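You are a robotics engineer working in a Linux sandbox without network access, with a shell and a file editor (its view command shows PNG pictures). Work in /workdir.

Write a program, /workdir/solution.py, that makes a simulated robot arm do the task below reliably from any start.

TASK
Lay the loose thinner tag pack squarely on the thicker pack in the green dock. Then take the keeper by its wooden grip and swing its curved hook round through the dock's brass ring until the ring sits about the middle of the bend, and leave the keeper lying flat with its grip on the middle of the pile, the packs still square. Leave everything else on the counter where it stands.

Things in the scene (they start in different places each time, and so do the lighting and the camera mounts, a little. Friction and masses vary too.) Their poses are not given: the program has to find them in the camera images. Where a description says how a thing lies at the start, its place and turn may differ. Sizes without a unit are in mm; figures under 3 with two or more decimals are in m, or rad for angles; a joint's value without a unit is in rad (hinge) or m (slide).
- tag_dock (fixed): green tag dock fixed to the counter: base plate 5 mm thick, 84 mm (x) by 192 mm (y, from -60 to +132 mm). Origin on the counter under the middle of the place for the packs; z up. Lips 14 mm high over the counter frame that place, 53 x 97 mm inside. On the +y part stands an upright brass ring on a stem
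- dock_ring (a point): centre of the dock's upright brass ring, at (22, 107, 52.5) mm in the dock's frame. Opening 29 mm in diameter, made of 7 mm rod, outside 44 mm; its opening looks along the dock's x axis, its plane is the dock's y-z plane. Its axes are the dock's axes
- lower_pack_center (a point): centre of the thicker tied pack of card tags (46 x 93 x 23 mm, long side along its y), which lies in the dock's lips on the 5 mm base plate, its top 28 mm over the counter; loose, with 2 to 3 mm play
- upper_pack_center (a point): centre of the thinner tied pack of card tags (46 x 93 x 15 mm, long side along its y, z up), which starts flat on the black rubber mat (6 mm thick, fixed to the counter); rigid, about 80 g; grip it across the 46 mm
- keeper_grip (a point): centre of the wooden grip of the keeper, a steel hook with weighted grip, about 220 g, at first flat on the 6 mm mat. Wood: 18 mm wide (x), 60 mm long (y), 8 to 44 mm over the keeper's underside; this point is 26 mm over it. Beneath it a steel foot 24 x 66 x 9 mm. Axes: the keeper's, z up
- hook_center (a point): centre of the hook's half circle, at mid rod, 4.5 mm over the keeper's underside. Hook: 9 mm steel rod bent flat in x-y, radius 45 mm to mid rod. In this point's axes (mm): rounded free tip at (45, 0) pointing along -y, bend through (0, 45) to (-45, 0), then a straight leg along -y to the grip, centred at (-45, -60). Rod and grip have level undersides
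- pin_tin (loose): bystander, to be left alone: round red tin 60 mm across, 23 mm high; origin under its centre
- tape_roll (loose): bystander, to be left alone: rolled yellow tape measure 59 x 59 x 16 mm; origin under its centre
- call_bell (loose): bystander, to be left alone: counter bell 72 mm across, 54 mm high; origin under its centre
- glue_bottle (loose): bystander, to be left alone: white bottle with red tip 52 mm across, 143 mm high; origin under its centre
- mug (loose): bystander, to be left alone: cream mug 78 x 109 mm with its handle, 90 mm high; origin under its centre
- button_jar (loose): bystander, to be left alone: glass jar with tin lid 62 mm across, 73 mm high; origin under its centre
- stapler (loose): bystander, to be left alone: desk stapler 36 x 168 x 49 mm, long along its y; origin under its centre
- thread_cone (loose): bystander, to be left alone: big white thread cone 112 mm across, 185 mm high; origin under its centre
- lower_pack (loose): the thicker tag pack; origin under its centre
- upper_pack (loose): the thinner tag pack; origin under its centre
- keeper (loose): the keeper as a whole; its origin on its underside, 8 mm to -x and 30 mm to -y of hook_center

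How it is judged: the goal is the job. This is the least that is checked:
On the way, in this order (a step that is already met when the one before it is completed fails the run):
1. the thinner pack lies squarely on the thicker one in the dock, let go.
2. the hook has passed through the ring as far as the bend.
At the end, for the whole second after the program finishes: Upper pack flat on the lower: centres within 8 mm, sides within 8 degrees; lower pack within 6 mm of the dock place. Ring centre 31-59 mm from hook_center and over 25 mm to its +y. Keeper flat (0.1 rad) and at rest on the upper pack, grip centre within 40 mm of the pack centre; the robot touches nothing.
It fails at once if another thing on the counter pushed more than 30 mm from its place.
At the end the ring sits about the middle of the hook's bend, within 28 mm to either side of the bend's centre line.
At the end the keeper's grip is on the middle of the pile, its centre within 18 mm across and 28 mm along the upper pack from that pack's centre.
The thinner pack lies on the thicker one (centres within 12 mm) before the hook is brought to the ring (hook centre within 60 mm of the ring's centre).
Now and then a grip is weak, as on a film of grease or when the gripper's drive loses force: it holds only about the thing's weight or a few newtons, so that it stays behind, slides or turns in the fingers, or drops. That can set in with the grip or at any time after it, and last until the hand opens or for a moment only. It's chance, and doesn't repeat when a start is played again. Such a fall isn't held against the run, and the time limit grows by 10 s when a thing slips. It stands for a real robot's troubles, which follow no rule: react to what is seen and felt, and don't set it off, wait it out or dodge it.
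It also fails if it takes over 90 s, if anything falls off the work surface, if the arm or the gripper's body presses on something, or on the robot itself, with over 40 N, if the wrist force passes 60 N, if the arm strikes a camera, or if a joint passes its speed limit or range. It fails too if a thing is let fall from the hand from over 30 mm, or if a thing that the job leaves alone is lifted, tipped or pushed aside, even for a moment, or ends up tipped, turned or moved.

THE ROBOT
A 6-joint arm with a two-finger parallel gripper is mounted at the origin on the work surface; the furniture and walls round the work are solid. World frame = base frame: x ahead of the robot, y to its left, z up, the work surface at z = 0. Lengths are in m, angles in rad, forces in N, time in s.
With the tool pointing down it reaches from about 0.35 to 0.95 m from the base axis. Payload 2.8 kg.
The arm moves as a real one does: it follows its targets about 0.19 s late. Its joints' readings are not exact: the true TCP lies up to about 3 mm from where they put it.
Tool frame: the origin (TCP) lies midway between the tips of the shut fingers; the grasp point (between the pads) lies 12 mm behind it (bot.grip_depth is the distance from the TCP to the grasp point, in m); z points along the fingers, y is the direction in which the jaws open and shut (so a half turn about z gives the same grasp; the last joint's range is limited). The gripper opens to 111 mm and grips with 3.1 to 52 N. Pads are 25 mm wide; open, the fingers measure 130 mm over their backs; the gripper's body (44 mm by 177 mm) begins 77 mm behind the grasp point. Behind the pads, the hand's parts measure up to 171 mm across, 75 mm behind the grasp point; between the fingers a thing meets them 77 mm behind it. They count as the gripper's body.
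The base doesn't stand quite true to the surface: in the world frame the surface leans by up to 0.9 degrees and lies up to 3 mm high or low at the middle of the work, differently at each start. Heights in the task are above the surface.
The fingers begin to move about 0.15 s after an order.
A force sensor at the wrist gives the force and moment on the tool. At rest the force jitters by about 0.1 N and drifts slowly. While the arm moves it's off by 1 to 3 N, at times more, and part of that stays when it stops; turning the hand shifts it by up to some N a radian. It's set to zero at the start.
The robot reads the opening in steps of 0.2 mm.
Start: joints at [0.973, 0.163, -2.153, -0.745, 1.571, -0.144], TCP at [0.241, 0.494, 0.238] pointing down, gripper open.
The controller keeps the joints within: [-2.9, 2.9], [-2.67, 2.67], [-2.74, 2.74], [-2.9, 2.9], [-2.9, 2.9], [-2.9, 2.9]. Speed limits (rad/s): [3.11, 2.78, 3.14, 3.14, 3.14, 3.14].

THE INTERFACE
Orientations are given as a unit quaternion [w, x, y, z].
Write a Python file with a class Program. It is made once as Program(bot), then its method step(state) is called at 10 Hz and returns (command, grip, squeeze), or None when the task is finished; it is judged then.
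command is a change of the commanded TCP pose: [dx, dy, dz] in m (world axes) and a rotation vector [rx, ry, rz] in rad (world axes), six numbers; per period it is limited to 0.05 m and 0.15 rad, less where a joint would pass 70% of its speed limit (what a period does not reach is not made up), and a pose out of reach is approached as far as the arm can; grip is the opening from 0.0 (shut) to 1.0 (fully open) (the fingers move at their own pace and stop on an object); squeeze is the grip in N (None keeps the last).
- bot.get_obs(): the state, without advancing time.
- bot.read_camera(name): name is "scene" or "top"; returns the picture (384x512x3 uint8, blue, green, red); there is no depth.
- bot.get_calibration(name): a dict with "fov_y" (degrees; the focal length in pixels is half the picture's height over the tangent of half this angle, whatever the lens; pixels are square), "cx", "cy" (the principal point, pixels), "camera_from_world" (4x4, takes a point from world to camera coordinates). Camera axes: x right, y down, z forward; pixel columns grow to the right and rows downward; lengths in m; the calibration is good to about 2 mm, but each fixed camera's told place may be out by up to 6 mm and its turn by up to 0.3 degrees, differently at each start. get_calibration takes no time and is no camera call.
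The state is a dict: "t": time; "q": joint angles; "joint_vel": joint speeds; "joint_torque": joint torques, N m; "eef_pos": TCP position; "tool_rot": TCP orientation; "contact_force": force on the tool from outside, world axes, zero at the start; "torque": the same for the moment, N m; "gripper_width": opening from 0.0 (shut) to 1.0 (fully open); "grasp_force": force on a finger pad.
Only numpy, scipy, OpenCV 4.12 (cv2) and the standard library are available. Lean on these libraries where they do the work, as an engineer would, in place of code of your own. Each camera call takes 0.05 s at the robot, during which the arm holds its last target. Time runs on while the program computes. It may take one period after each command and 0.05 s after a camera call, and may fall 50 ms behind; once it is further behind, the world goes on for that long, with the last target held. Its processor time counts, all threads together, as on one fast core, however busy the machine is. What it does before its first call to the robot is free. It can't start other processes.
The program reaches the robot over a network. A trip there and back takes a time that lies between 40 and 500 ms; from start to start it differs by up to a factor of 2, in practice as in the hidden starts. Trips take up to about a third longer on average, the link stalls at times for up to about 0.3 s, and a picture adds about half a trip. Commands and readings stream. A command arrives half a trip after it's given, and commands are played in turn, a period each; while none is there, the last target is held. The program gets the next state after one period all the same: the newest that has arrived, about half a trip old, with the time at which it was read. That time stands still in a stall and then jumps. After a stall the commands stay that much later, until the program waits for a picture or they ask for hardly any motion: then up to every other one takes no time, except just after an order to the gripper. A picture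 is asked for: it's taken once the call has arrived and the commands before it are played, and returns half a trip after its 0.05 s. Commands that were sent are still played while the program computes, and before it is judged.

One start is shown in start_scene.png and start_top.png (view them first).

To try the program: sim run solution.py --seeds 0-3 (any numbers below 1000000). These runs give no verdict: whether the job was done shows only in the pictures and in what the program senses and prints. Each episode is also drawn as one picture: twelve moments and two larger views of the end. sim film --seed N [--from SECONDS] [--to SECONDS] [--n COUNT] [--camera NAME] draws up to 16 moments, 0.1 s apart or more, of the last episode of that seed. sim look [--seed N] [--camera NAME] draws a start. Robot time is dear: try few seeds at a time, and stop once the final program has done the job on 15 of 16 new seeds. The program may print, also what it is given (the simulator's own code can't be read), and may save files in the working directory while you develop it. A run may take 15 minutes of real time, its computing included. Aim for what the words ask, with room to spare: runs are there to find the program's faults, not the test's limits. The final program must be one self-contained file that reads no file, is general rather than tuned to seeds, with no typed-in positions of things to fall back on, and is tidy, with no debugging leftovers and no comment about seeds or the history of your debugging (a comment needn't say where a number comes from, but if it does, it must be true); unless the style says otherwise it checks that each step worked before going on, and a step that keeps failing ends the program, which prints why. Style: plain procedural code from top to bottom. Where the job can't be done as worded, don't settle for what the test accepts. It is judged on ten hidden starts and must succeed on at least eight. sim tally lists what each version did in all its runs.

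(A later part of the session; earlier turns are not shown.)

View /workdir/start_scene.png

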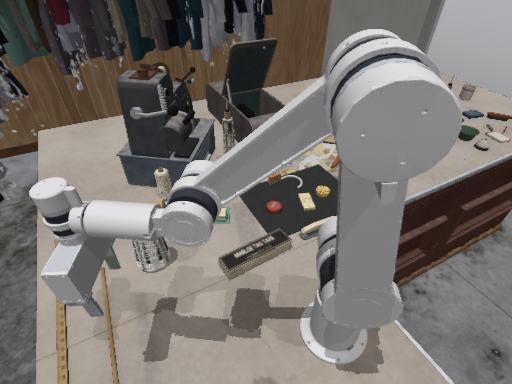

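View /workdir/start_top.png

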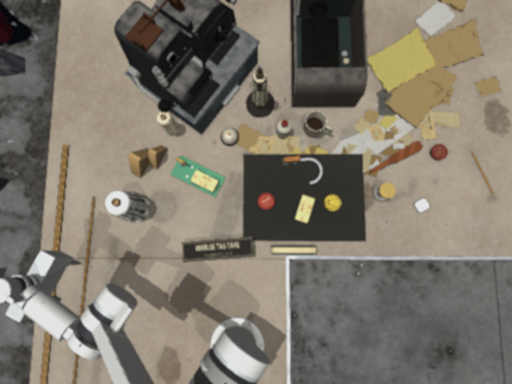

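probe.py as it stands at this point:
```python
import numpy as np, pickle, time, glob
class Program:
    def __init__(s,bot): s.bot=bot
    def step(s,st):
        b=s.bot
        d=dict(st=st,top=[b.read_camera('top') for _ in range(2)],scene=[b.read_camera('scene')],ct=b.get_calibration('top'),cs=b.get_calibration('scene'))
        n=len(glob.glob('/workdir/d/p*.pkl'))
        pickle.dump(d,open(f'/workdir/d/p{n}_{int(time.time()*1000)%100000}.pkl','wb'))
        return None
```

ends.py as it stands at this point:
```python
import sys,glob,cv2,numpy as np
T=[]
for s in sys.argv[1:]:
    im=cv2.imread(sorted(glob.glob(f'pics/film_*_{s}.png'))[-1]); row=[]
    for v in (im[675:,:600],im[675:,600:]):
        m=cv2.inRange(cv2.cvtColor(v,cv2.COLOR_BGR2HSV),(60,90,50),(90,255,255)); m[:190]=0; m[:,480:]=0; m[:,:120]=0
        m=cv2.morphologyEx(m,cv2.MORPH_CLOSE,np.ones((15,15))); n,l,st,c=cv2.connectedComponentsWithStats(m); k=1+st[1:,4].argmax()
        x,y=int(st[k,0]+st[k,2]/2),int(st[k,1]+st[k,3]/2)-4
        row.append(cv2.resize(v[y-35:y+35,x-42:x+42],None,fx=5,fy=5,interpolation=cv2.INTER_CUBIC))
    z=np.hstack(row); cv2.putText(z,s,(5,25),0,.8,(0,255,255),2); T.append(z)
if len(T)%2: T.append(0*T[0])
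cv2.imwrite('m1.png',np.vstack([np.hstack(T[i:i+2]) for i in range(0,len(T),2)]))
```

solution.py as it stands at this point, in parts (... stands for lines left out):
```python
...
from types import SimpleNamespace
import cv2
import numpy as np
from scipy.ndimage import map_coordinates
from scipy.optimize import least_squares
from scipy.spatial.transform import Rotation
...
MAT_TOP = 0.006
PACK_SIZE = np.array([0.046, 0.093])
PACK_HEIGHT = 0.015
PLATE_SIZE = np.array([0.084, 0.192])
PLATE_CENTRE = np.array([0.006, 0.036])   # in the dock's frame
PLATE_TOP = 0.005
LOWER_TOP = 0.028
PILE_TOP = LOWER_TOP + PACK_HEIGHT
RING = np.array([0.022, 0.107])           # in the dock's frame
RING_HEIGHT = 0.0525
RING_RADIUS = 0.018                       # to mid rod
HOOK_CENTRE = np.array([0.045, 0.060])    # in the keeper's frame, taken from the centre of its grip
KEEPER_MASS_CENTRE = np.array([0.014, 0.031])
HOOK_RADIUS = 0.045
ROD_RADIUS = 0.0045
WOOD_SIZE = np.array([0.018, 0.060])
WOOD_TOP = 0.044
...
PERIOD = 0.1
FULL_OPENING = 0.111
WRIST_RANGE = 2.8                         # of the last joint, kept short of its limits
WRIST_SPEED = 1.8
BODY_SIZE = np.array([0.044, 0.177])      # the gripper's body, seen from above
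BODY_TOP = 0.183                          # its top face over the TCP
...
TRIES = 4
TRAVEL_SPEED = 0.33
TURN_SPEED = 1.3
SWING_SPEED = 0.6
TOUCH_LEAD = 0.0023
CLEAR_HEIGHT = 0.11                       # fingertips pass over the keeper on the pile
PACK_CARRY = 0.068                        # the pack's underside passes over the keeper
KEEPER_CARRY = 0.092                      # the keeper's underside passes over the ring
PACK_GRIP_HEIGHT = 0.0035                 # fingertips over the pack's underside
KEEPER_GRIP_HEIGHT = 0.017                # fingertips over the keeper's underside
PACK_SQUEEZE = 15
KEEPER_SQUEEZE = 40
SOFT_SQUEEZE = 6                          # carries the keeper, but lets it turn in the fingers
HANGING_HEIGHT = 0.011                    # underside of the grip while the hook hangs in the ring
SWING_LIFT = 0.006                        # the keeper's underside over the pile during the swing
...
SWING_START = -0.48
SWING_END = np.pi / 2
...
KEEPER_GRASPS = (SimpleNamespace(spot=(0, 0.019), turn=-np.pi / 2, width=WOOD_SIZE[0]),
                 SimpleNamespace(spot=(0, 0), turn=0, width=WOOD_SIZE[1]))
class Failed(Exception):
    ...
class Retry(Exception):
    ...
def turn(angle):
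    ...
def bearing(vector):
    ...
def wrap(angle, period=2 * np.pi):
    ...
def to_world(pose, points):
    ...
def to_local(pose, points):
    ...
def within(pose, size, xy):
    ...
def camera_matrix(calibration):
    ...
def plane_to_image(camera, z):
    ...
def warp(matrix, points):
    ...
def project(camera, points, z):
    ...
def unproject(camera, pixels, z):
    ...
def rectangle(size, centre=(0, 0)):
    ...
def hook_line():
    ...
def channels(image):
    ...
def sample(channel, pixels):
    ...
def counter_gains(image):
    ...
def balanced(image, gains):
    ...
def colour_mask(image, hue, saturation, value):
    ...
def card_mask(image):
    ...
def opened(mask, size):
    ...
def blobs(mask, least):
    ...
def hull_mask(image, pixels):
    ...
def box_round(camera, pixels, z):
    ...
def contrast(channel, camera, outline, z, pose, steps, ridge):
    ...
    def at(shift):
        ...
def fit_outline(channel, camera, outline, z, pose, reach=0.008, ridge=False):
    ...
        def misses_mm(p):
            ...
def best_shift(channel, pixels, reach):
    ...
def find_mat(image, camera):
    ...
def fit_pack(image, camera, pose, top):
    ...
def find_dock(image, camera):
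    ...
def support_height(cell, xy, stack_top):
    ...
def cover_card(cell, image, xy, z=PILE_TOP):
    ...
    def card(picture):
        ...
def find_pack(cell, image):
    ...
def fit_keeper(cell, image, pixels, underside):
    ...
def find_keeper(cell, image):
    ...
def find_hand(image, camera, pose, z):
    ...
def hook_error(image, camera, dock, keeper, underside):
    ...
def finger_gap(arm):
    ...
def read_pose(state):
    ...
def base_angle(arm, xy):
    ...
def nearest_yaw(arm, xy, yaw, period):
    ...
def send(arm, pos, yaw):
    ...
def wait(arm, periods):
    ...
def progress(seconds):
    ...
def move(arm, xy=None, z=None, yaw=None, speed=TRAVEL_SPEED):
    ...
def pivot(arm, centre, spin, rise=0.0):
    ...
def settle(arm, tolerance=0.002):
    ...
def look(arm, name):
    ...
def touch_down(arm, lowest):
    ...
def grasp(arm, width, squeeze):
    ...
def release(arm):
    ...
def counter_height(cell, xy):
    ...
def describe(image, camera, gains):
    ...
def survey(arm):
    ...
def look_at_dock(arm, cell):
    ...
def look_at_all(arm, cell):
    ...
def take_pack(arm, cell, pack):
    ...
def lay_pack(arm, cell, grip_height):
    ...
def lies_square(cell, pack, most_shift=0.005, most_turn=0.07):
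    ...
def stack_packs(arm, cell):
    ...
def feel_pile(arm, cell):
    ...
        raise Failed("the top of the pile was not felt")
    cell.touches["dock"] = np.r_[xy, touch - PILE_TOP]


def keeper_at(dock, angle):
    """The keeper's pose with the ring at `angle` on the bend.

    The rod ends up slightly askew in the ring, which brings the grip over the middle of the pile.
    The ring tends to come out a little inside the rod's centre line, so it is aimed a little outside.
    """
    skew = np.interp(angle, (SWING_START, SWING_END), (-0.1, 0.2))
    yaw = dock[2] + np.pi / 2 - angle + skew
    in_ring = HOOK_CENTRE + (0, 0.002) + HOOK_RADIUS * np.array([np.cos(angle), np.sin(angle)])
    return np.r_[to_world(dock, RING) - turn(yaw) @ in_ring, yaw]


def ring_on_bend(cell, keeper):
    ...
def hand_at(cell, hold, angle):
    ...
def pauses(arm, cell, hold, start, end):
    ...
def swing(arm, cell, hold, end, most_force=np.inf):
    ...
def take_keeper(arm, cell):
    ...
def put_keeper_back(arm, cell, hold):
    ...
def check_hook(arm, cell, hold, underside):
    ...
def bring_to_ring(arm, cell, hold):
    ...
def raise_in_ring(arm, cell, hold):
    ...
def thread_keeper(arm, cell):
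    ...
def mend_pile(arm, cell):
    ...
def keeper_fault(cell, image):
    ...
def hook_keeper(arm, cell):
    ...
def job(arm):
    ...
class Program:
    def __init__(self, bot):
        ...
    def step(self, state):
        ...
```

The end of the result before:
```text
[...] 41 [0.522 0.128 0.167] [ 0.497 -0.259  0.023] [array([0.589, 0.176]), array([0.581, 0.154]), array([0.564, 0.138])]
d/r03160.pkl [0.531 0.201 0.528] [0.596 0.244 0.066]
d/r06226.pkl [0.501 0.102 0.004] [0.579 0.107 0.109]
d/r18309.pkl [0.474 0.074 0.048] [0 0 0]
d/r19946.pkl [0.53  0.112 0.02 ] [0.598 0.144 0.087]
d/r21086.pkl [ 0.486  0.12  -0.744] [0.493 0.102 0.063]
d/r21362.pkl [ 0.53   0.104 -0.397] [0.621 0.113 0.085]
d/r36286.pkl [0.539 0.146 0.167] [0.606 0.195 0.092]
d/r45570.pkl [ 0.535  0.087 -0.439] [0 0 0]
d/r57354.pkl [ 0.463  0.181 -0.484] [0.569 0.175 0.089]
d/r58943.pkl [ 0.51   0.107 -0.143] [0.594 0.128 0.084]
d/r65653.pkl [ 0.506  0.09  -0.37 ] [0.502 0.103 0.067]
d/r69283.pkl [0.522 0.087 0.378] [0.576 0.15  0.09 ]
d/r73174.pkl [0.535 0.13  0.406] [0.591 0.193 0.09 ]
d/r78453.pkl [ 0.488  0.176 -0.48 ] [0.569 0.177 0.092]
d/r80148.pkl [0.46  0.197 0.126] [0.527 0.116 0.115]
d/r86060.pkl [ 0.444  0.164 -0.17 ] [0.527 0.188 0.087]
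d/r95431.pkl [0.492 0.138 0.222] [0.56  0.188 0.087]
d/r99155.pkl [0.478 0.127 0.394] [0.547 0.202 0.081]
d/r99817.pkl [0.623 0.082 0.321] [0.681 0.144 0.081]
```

```bash
cd /workdir && sim run probe.py --seeds 105 | head -3; cat > t12.py <<'E'
import pickle,glob
from solution import *
np.set_printoptions(precision=3,suppress=True,linewidth=200)
d=pickle.load(open(glob.glob('d/p12_*.pkl')[0],'rb')); raw=d['top'][0]; P=camera_matrix(d['ct']); Q=camera_matrix(d['cs'])
g=counter_gains(raw); im=balanced(raw,g); cell=describe(im,P,g)
print(cell.dock,cell.mat,[to_world(keeper_at(cell.dock,a),(0,.019)) for a in (-.48,0,.5)])
for c in (d['ct'],d['cs']): print(np.linalg.inv(c['camera_from_world'])[:3,3])
T=[]
for img,C,u in ((raw,P,(100,0)),(d['scene'][0],Q,(70,50))):
    z=cv2.resize(np.uint8(255*(img[u[1]:u[1]+200,u[0]:u[0]+200]/255)**.6),None,fx=4.5,fy=4.5,interpolation=cv2.INTER_CUBIC)
    f=lambda p,h:tuple(((project(C,p,h)-u+.5)*4.5-.5).round().astype(int))
    for x in np.arange(.5,1.11,.1):
        for y in np.arange(0,.51,.1):
            cv2.circle(z,f((x,y),0),2,(0,0,255),-1); cv2.putText(z,f'{x:.1f},{y:.1f}',f((x,y),0),0,.35,(0,255,255))
    h=to_world(keeper_at(cell.dock,-.48),(0,.019))
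    for k in (0,.1,.2,.3,.4): cv2.circle(z,f(h,k),3,(255,0,0),-1)
    T.append(z)
cv2.imwrite('m1.png',np.hstack(T))
E
python3 t12.py
```

View /workdir/m1.png

```text
seed 105: ran (2.13 s)
  peaks (forces smoothed over 0.04 s; joint_speed as a share of its limit): {'wrist_N': 0.02, 'joint_speed': 0.0}
1 run
[0.636 0.104 0.232] [ 0.524 -0.228  3.108] [array([0.699, 0.157]), array([0.693, 0.134]), array([0.676, 0.117])]
[ 0.356 -0.048  1.381]
[-0.261  0.383  0.871]
```

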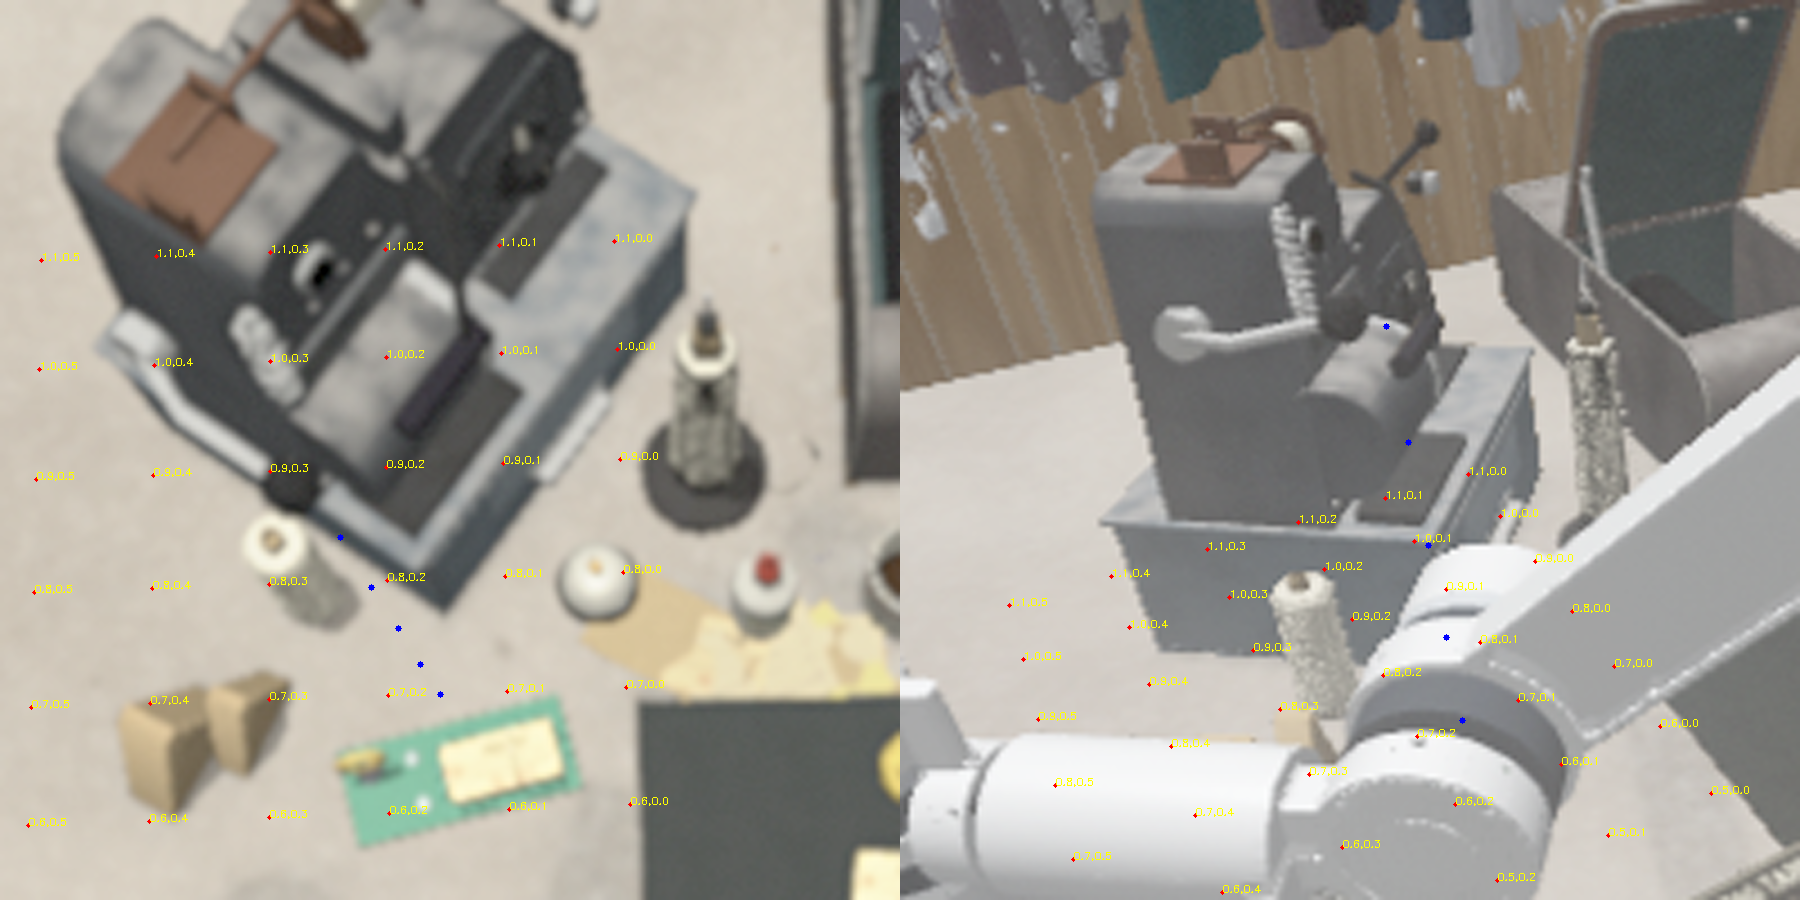

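```bash
cd /workdir && cat > t13.py <<'E'
import pickle,glob
from solution import *
np.set_printoptions(precision=3,suppress=True,linewidth=200)
d=pickle.load(open(glob.glob('d/p12_*.pkl')[0],'rb')); P=camera_matrix(d['ct']); Q=camera_matrix(d['cs'])
def tri(a,b):
    a=np.array(a)/4.5+(100,0); b=(np.array(b)-(900,0))/4.5+(70,50)
    X=cv2.triangulatePoints(P,Q,a.reshape(2,1),b.reshape(2,1)).ravel(); return X[:3]/X[3]
print('knob',tri((290,485),(1342,315)),'hub',tri((135,335),(1182,333)),'base left',tri((98,345),(1102,520)),'base right',tri((697,192),(1533,348)),'top',tri((190,140),(1205,125)))
dock=np.array([.636,.104,.232])
a=np.linspace(0,2*np.pi,180); ring=np.c_[np.full(180,RING[0]),RING[1]+.018*np.cos(a),.018*np.sin(a)]
for s0 in (-.1,-.35,-.5):
    print('skew',s0)
    for th in (-.48,-.25,0,.25,.5,.8,1.1,1.57):
        s=np.interp(th,(-.48,np.pi/2),(s0,.2)); yaw=np.pi/2-th+s
        k=np.r_[RING-turn(yaw)@(HOOK_CENTRE+(0,.002)+.045*np.array([np.cos(th),np.sin(th)])),yaw]
        b=np.linspace(0,np.pi,200); rod=np.c_[to_world(k,HOOK_CENTRE+.045*np.c_[np.cos(b),np.sin(b)]),0*b]
        cl=np.linalg.norm(rod[:,None]-ring,axis=2).min()-.008
        h=to_world(dock,to_world(k,(0,.019))); c=to_world(dock,to_world(k,[(x,.019+y) for x in (-.088,.088) for y in (-.022,.022)]))
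        print('  ',th,'clear',round(cl*1e3,1),'hand',h,'far corner',c[c[:,0].argmax()])
E
python3 t13.py
```

```text
knob [0.73  0.183 0.402] hub [0.848 0.289 0.363] base left [0.941 0.389 0.161] base right [ 1.046 -0.075  0.165] top [0.899 0.218 0.498]
skew -0.1
   -0.48 clear 16.9 hand [0.7   0.156] far corner [0.768 0.097]
   -0.25 clear 12.0 hand [0.698 0.145] far corner [0.753 0.073]
   0 clear 10.0 hand [0.693 0.134] far corner [0.732 0.052]
   0.25 clear 9.4 hand [0.686 0.124] far corner [0.709 0.212]
   0.5 clear 8.9 hand [0.677 0.116] far corner [0.718 0.197]
   0.8 clear 8.3 hand [0.664 0.111] far corner [0.724 0.179]
   1.1 clear 7.9 hand [0.65  0.109] far corner [0.726 0.159]
   1.57 clear 7.4 hand [0.629 0.114] far corner [0.718 0.131]
skew -0.35
   -0.48 clear 16.7 hand [0.684 0.142] far corner [0.735 0.067]
   -0.25 clear 10.6 hand [0.681 0.132] far corner [0.72 0.05]
   0 clear 9.7 hand [0.677 0.124] far corner [0.7   0.036]
   0.25 clear 9.3 hand [0.671 0.117] far corner [0.708 0.2  ]
   0.5 clear 9.0 hand [0.664 0.112] far corner [0.715 0.186]
   0.8 clear 8.5 hand [0.654 0.108] far corner [0.721 0.17 ]
   1.1 clear 8.1 hand [0.644 0.108] far corner [0.723 0.154]
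   1.57 clear 7.4 hand [0.629 0.114] far corner [0.718 0.131]
skew -0.5
   -0.48 clear 14.5 hand [0.672 0.135] far corner [0.712 0.053]
   -0.25 clear 9.4 hand [0.67  0.127] far corner [0.697 0.04 ]
   0 clear 9.4 hand [0.666 0.119] far corner [0.697 0.204]
   0.25 clear 8.8 hand [0.661 0.113] far corner [0.706 0.192]
   0.5 clear 8.8 hand [0.656 0.109] far corner [0.713 0.18 ]
   0.8 clear 8.5 hand [0.649 0.107] far corner [0.718 0.165]
   1.1 clear 8.2 hand [0.641 0.108] far corner [0.72  0.151]
   1.57 clear 7.4 hand [0.629 0.114] far corner [0.718 0.131]
```

```bash
cd /workdir && python3 - <<'E'
s=open('solution.py').read()
s=s.replace('''    The rod ends up slightly askew in the ring, which brings the grip over the middle of the pile.
''','''    The rod enters the ring askew, which keeps the hand near the dock and away from what stands behind it.
    It ends up slightly askew the other way, which brings the grip over the middle of the pile.
''').replace("(-0.1, 0.2))","(-0.5, 0.2))")
open('solution.py','w').write(s)
E
sim run dev.py --seeds 105 | grep -v drawn; sim run dev.py --seeds 1 | grep -v drawn; sim run dev.py --seeds 0 | grep -v drawn
```

```text
seed 105: ran (52.22 s, 0.39 s of it while the program computed)
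  peaks (forces smoothed over 0.04 s; joint_speed as a share of its limit): {'wrist_N': 30.15, 'joint_speed': 0.57}
  printed:
    pile [ 1.5 -0.4] 0
    hook [-0.25  0.5 ]
    hook [-0.25  0.75]
    final grip [-0.1 -2. ] ring [-2.8 43.2]
    pile [ 2.9 -0.7] 0
    Done.
    log 93266
1 run
seed 1: ran (50.78 s, 0.33 s of it while the program computed)
  peaks (forces smoothed over 0.04 s; joint_speed as a share of its limit): {'wrist_N': 24.27, 'joint_speed': 0.51}
  printed:
    pile [-0.5  2.1] 0
    hook [-0.75  0.25]
    hook [-0.75  0.75]
    final grip [ 1.1 -2.4] ring [-4.7 44.5]
    pile [0.8 1.3] 0
    Done.
    log 03160
1 run
seed 0: ran (46.57 s, 0.34 s of it while the program computed)
  peaks (forces smoothed over 0.04 s; joint_speed as a share of its limit): {'wrist_N': 23.66, 'joint_speed': 0.52}
  printed:
    pile [0.7 2. ] 0
    hook [-0.25  0.25]
    hook [-0.25  0.5 ]
    final grip [-1.6 -4.5] ring [ 0.2 43.5]
    pile [0. 0.] 0
    Done.
    log 45570
1 run
```

```bash
cd /workdir && sim run solution.py --seeds 200-203 | grep -v drawn; sim run solution.py --seeds 204-207 | grep -v drawn; python3 ends.py 200 201 202 203 204 205 206 207
```

View /workdir/m1.png

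```text
seed 200: ran (49.57 s, 0.17 s of it while the program computed)
  peaks (forces smoothed over 0.04 s; joint_speed as a share of its limit): {'wrist_N': 21.74, 'joint_speed': 0.48}
  printed:
    Done.
seed 201: ran (50.88 s, 0.17 s of it while the program computed)
  peaks (forces smoothed over 0.04 s; joint_speed as a share of its limit): {'wrist_N': 19.68, 'joint_speed': 0.58}
  printed:
    Done.
seed 202: ran (76.47 s, 0.15 s of it while the program computed)
  peaks (forces smoothed over 0.04 s; joint_speed as a share of its limit): {'wrist_N': 24.04, 'joint_speed': 0.52}
  printed:
    Laying the pack: the thing slipped out of the fingers
    Hooking the keeper: the thing slipped out of the fingers
    Done.
seed 203: ran (5.25 s, 0.08 s of it while the program computed)
  peaks (forces smoothed over 0.04 s; joint_speed as a share of its limit): {'wrist_N': 1.32, 'joint_speed': 0.46}
  printed:
    Stopped: the keeper is not seen lying flat
4 run
seed 204: ran (52.34 s, 0.22 s of it while the program computed)
  peaks (forces smoothed over 0.04 s; joint_speed as a share of its limit): {'wrist_N': 27.67, 'joint_speed': 0.43}
  printed:
    Done.
seed 205: stopped at 90.00 s: out of time (90.0 s, 0.32 s of it while the program computed)
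  peaks (forces smoothed over 0.04 s; joint_speed as a share of its limit): {'wrist_N': 31.27, 'joint_speed': 0.47}
  printed:
    Hooking the keeper: the keeper has shifted in the fingers
    Hooking the keeper: the keeper has shifted in the fingers
    Hooking the keeper: the keeper has shifted in the fingers
seed 206: ran (49.35 s, 0.17 s of it while the program computed)
  peaks (forces smoothed over 0.04 s; joint_speed as a share of its limit): {'wrist_N': 30.22, 'joint_speed': 0.46}
  printed:
    Done.
seed 207: ran (48.59 s, 0.14 s of it while the program computed)
  peaks (forces smoothed over 0.04 s; joint_speed as a share of its limit): {'wrist_N': 26.81, 'joint_speed': 0.56}
  printed:
    Done.
4 run
```

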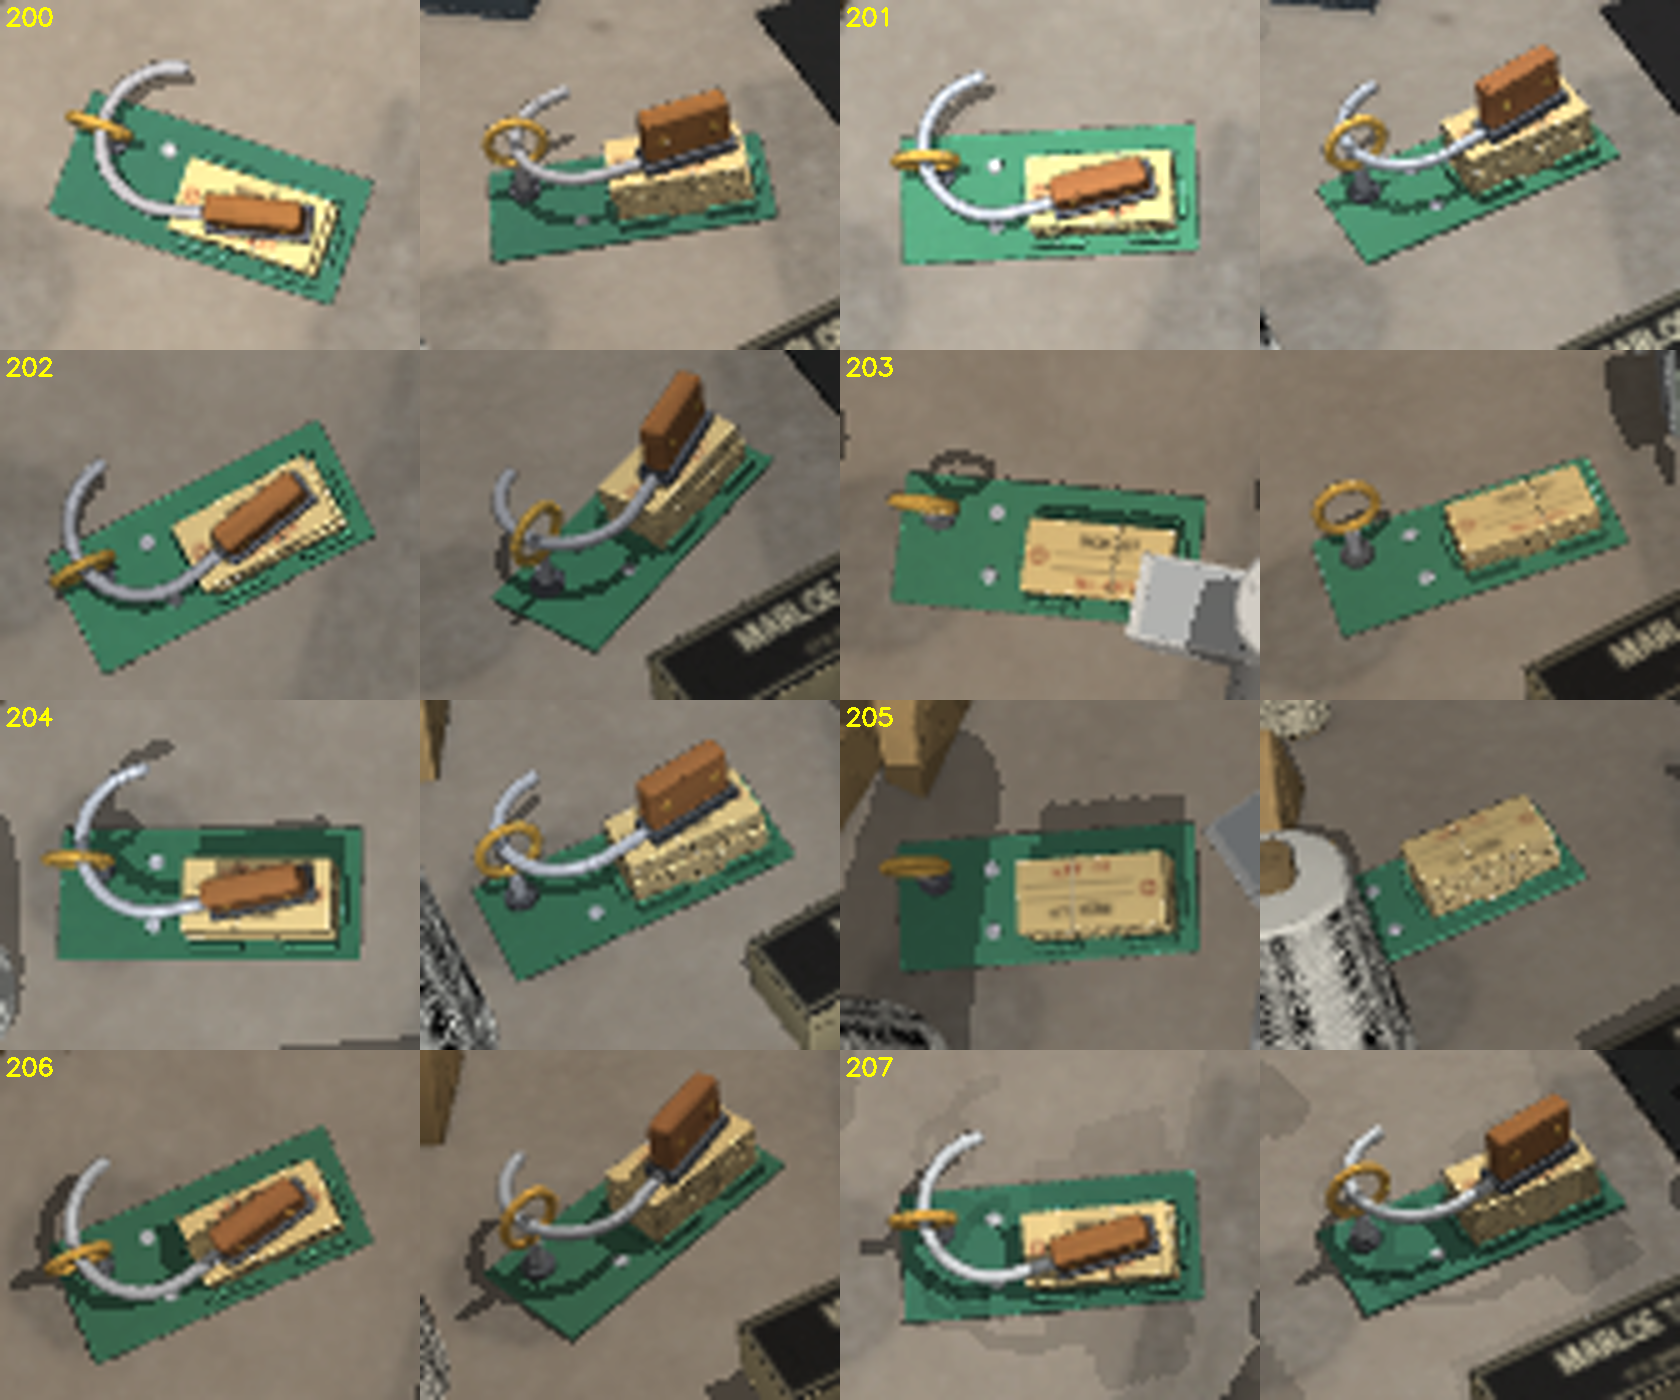

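```bash
cd /workdir && sim look --seed 203 --camera top; sim look --seed 205 --camera scene; ls -t pics | head -3; sim run probe.py --seeds 203 | head -1; sim run probe.py --seeds 205 | head -1; cp $(ls pics/film_*_203.png | head -1) m2.png; ls d | grep p1
```

View /workdir/m2.png

```text
picture: /workdir/pics/look_43.png
picture: /workdir/pics/look_44.png
look_44.png
look_43.png
film_72_207.png
seed 203: ran (1.86 s)
seed 205: ran (1.79 s)
p10_74271.pkl
p11_75427.pkl
p12_92785.pkl
p13_22614.pkl
p14_26008.pkl
p1_48637.pkl
```

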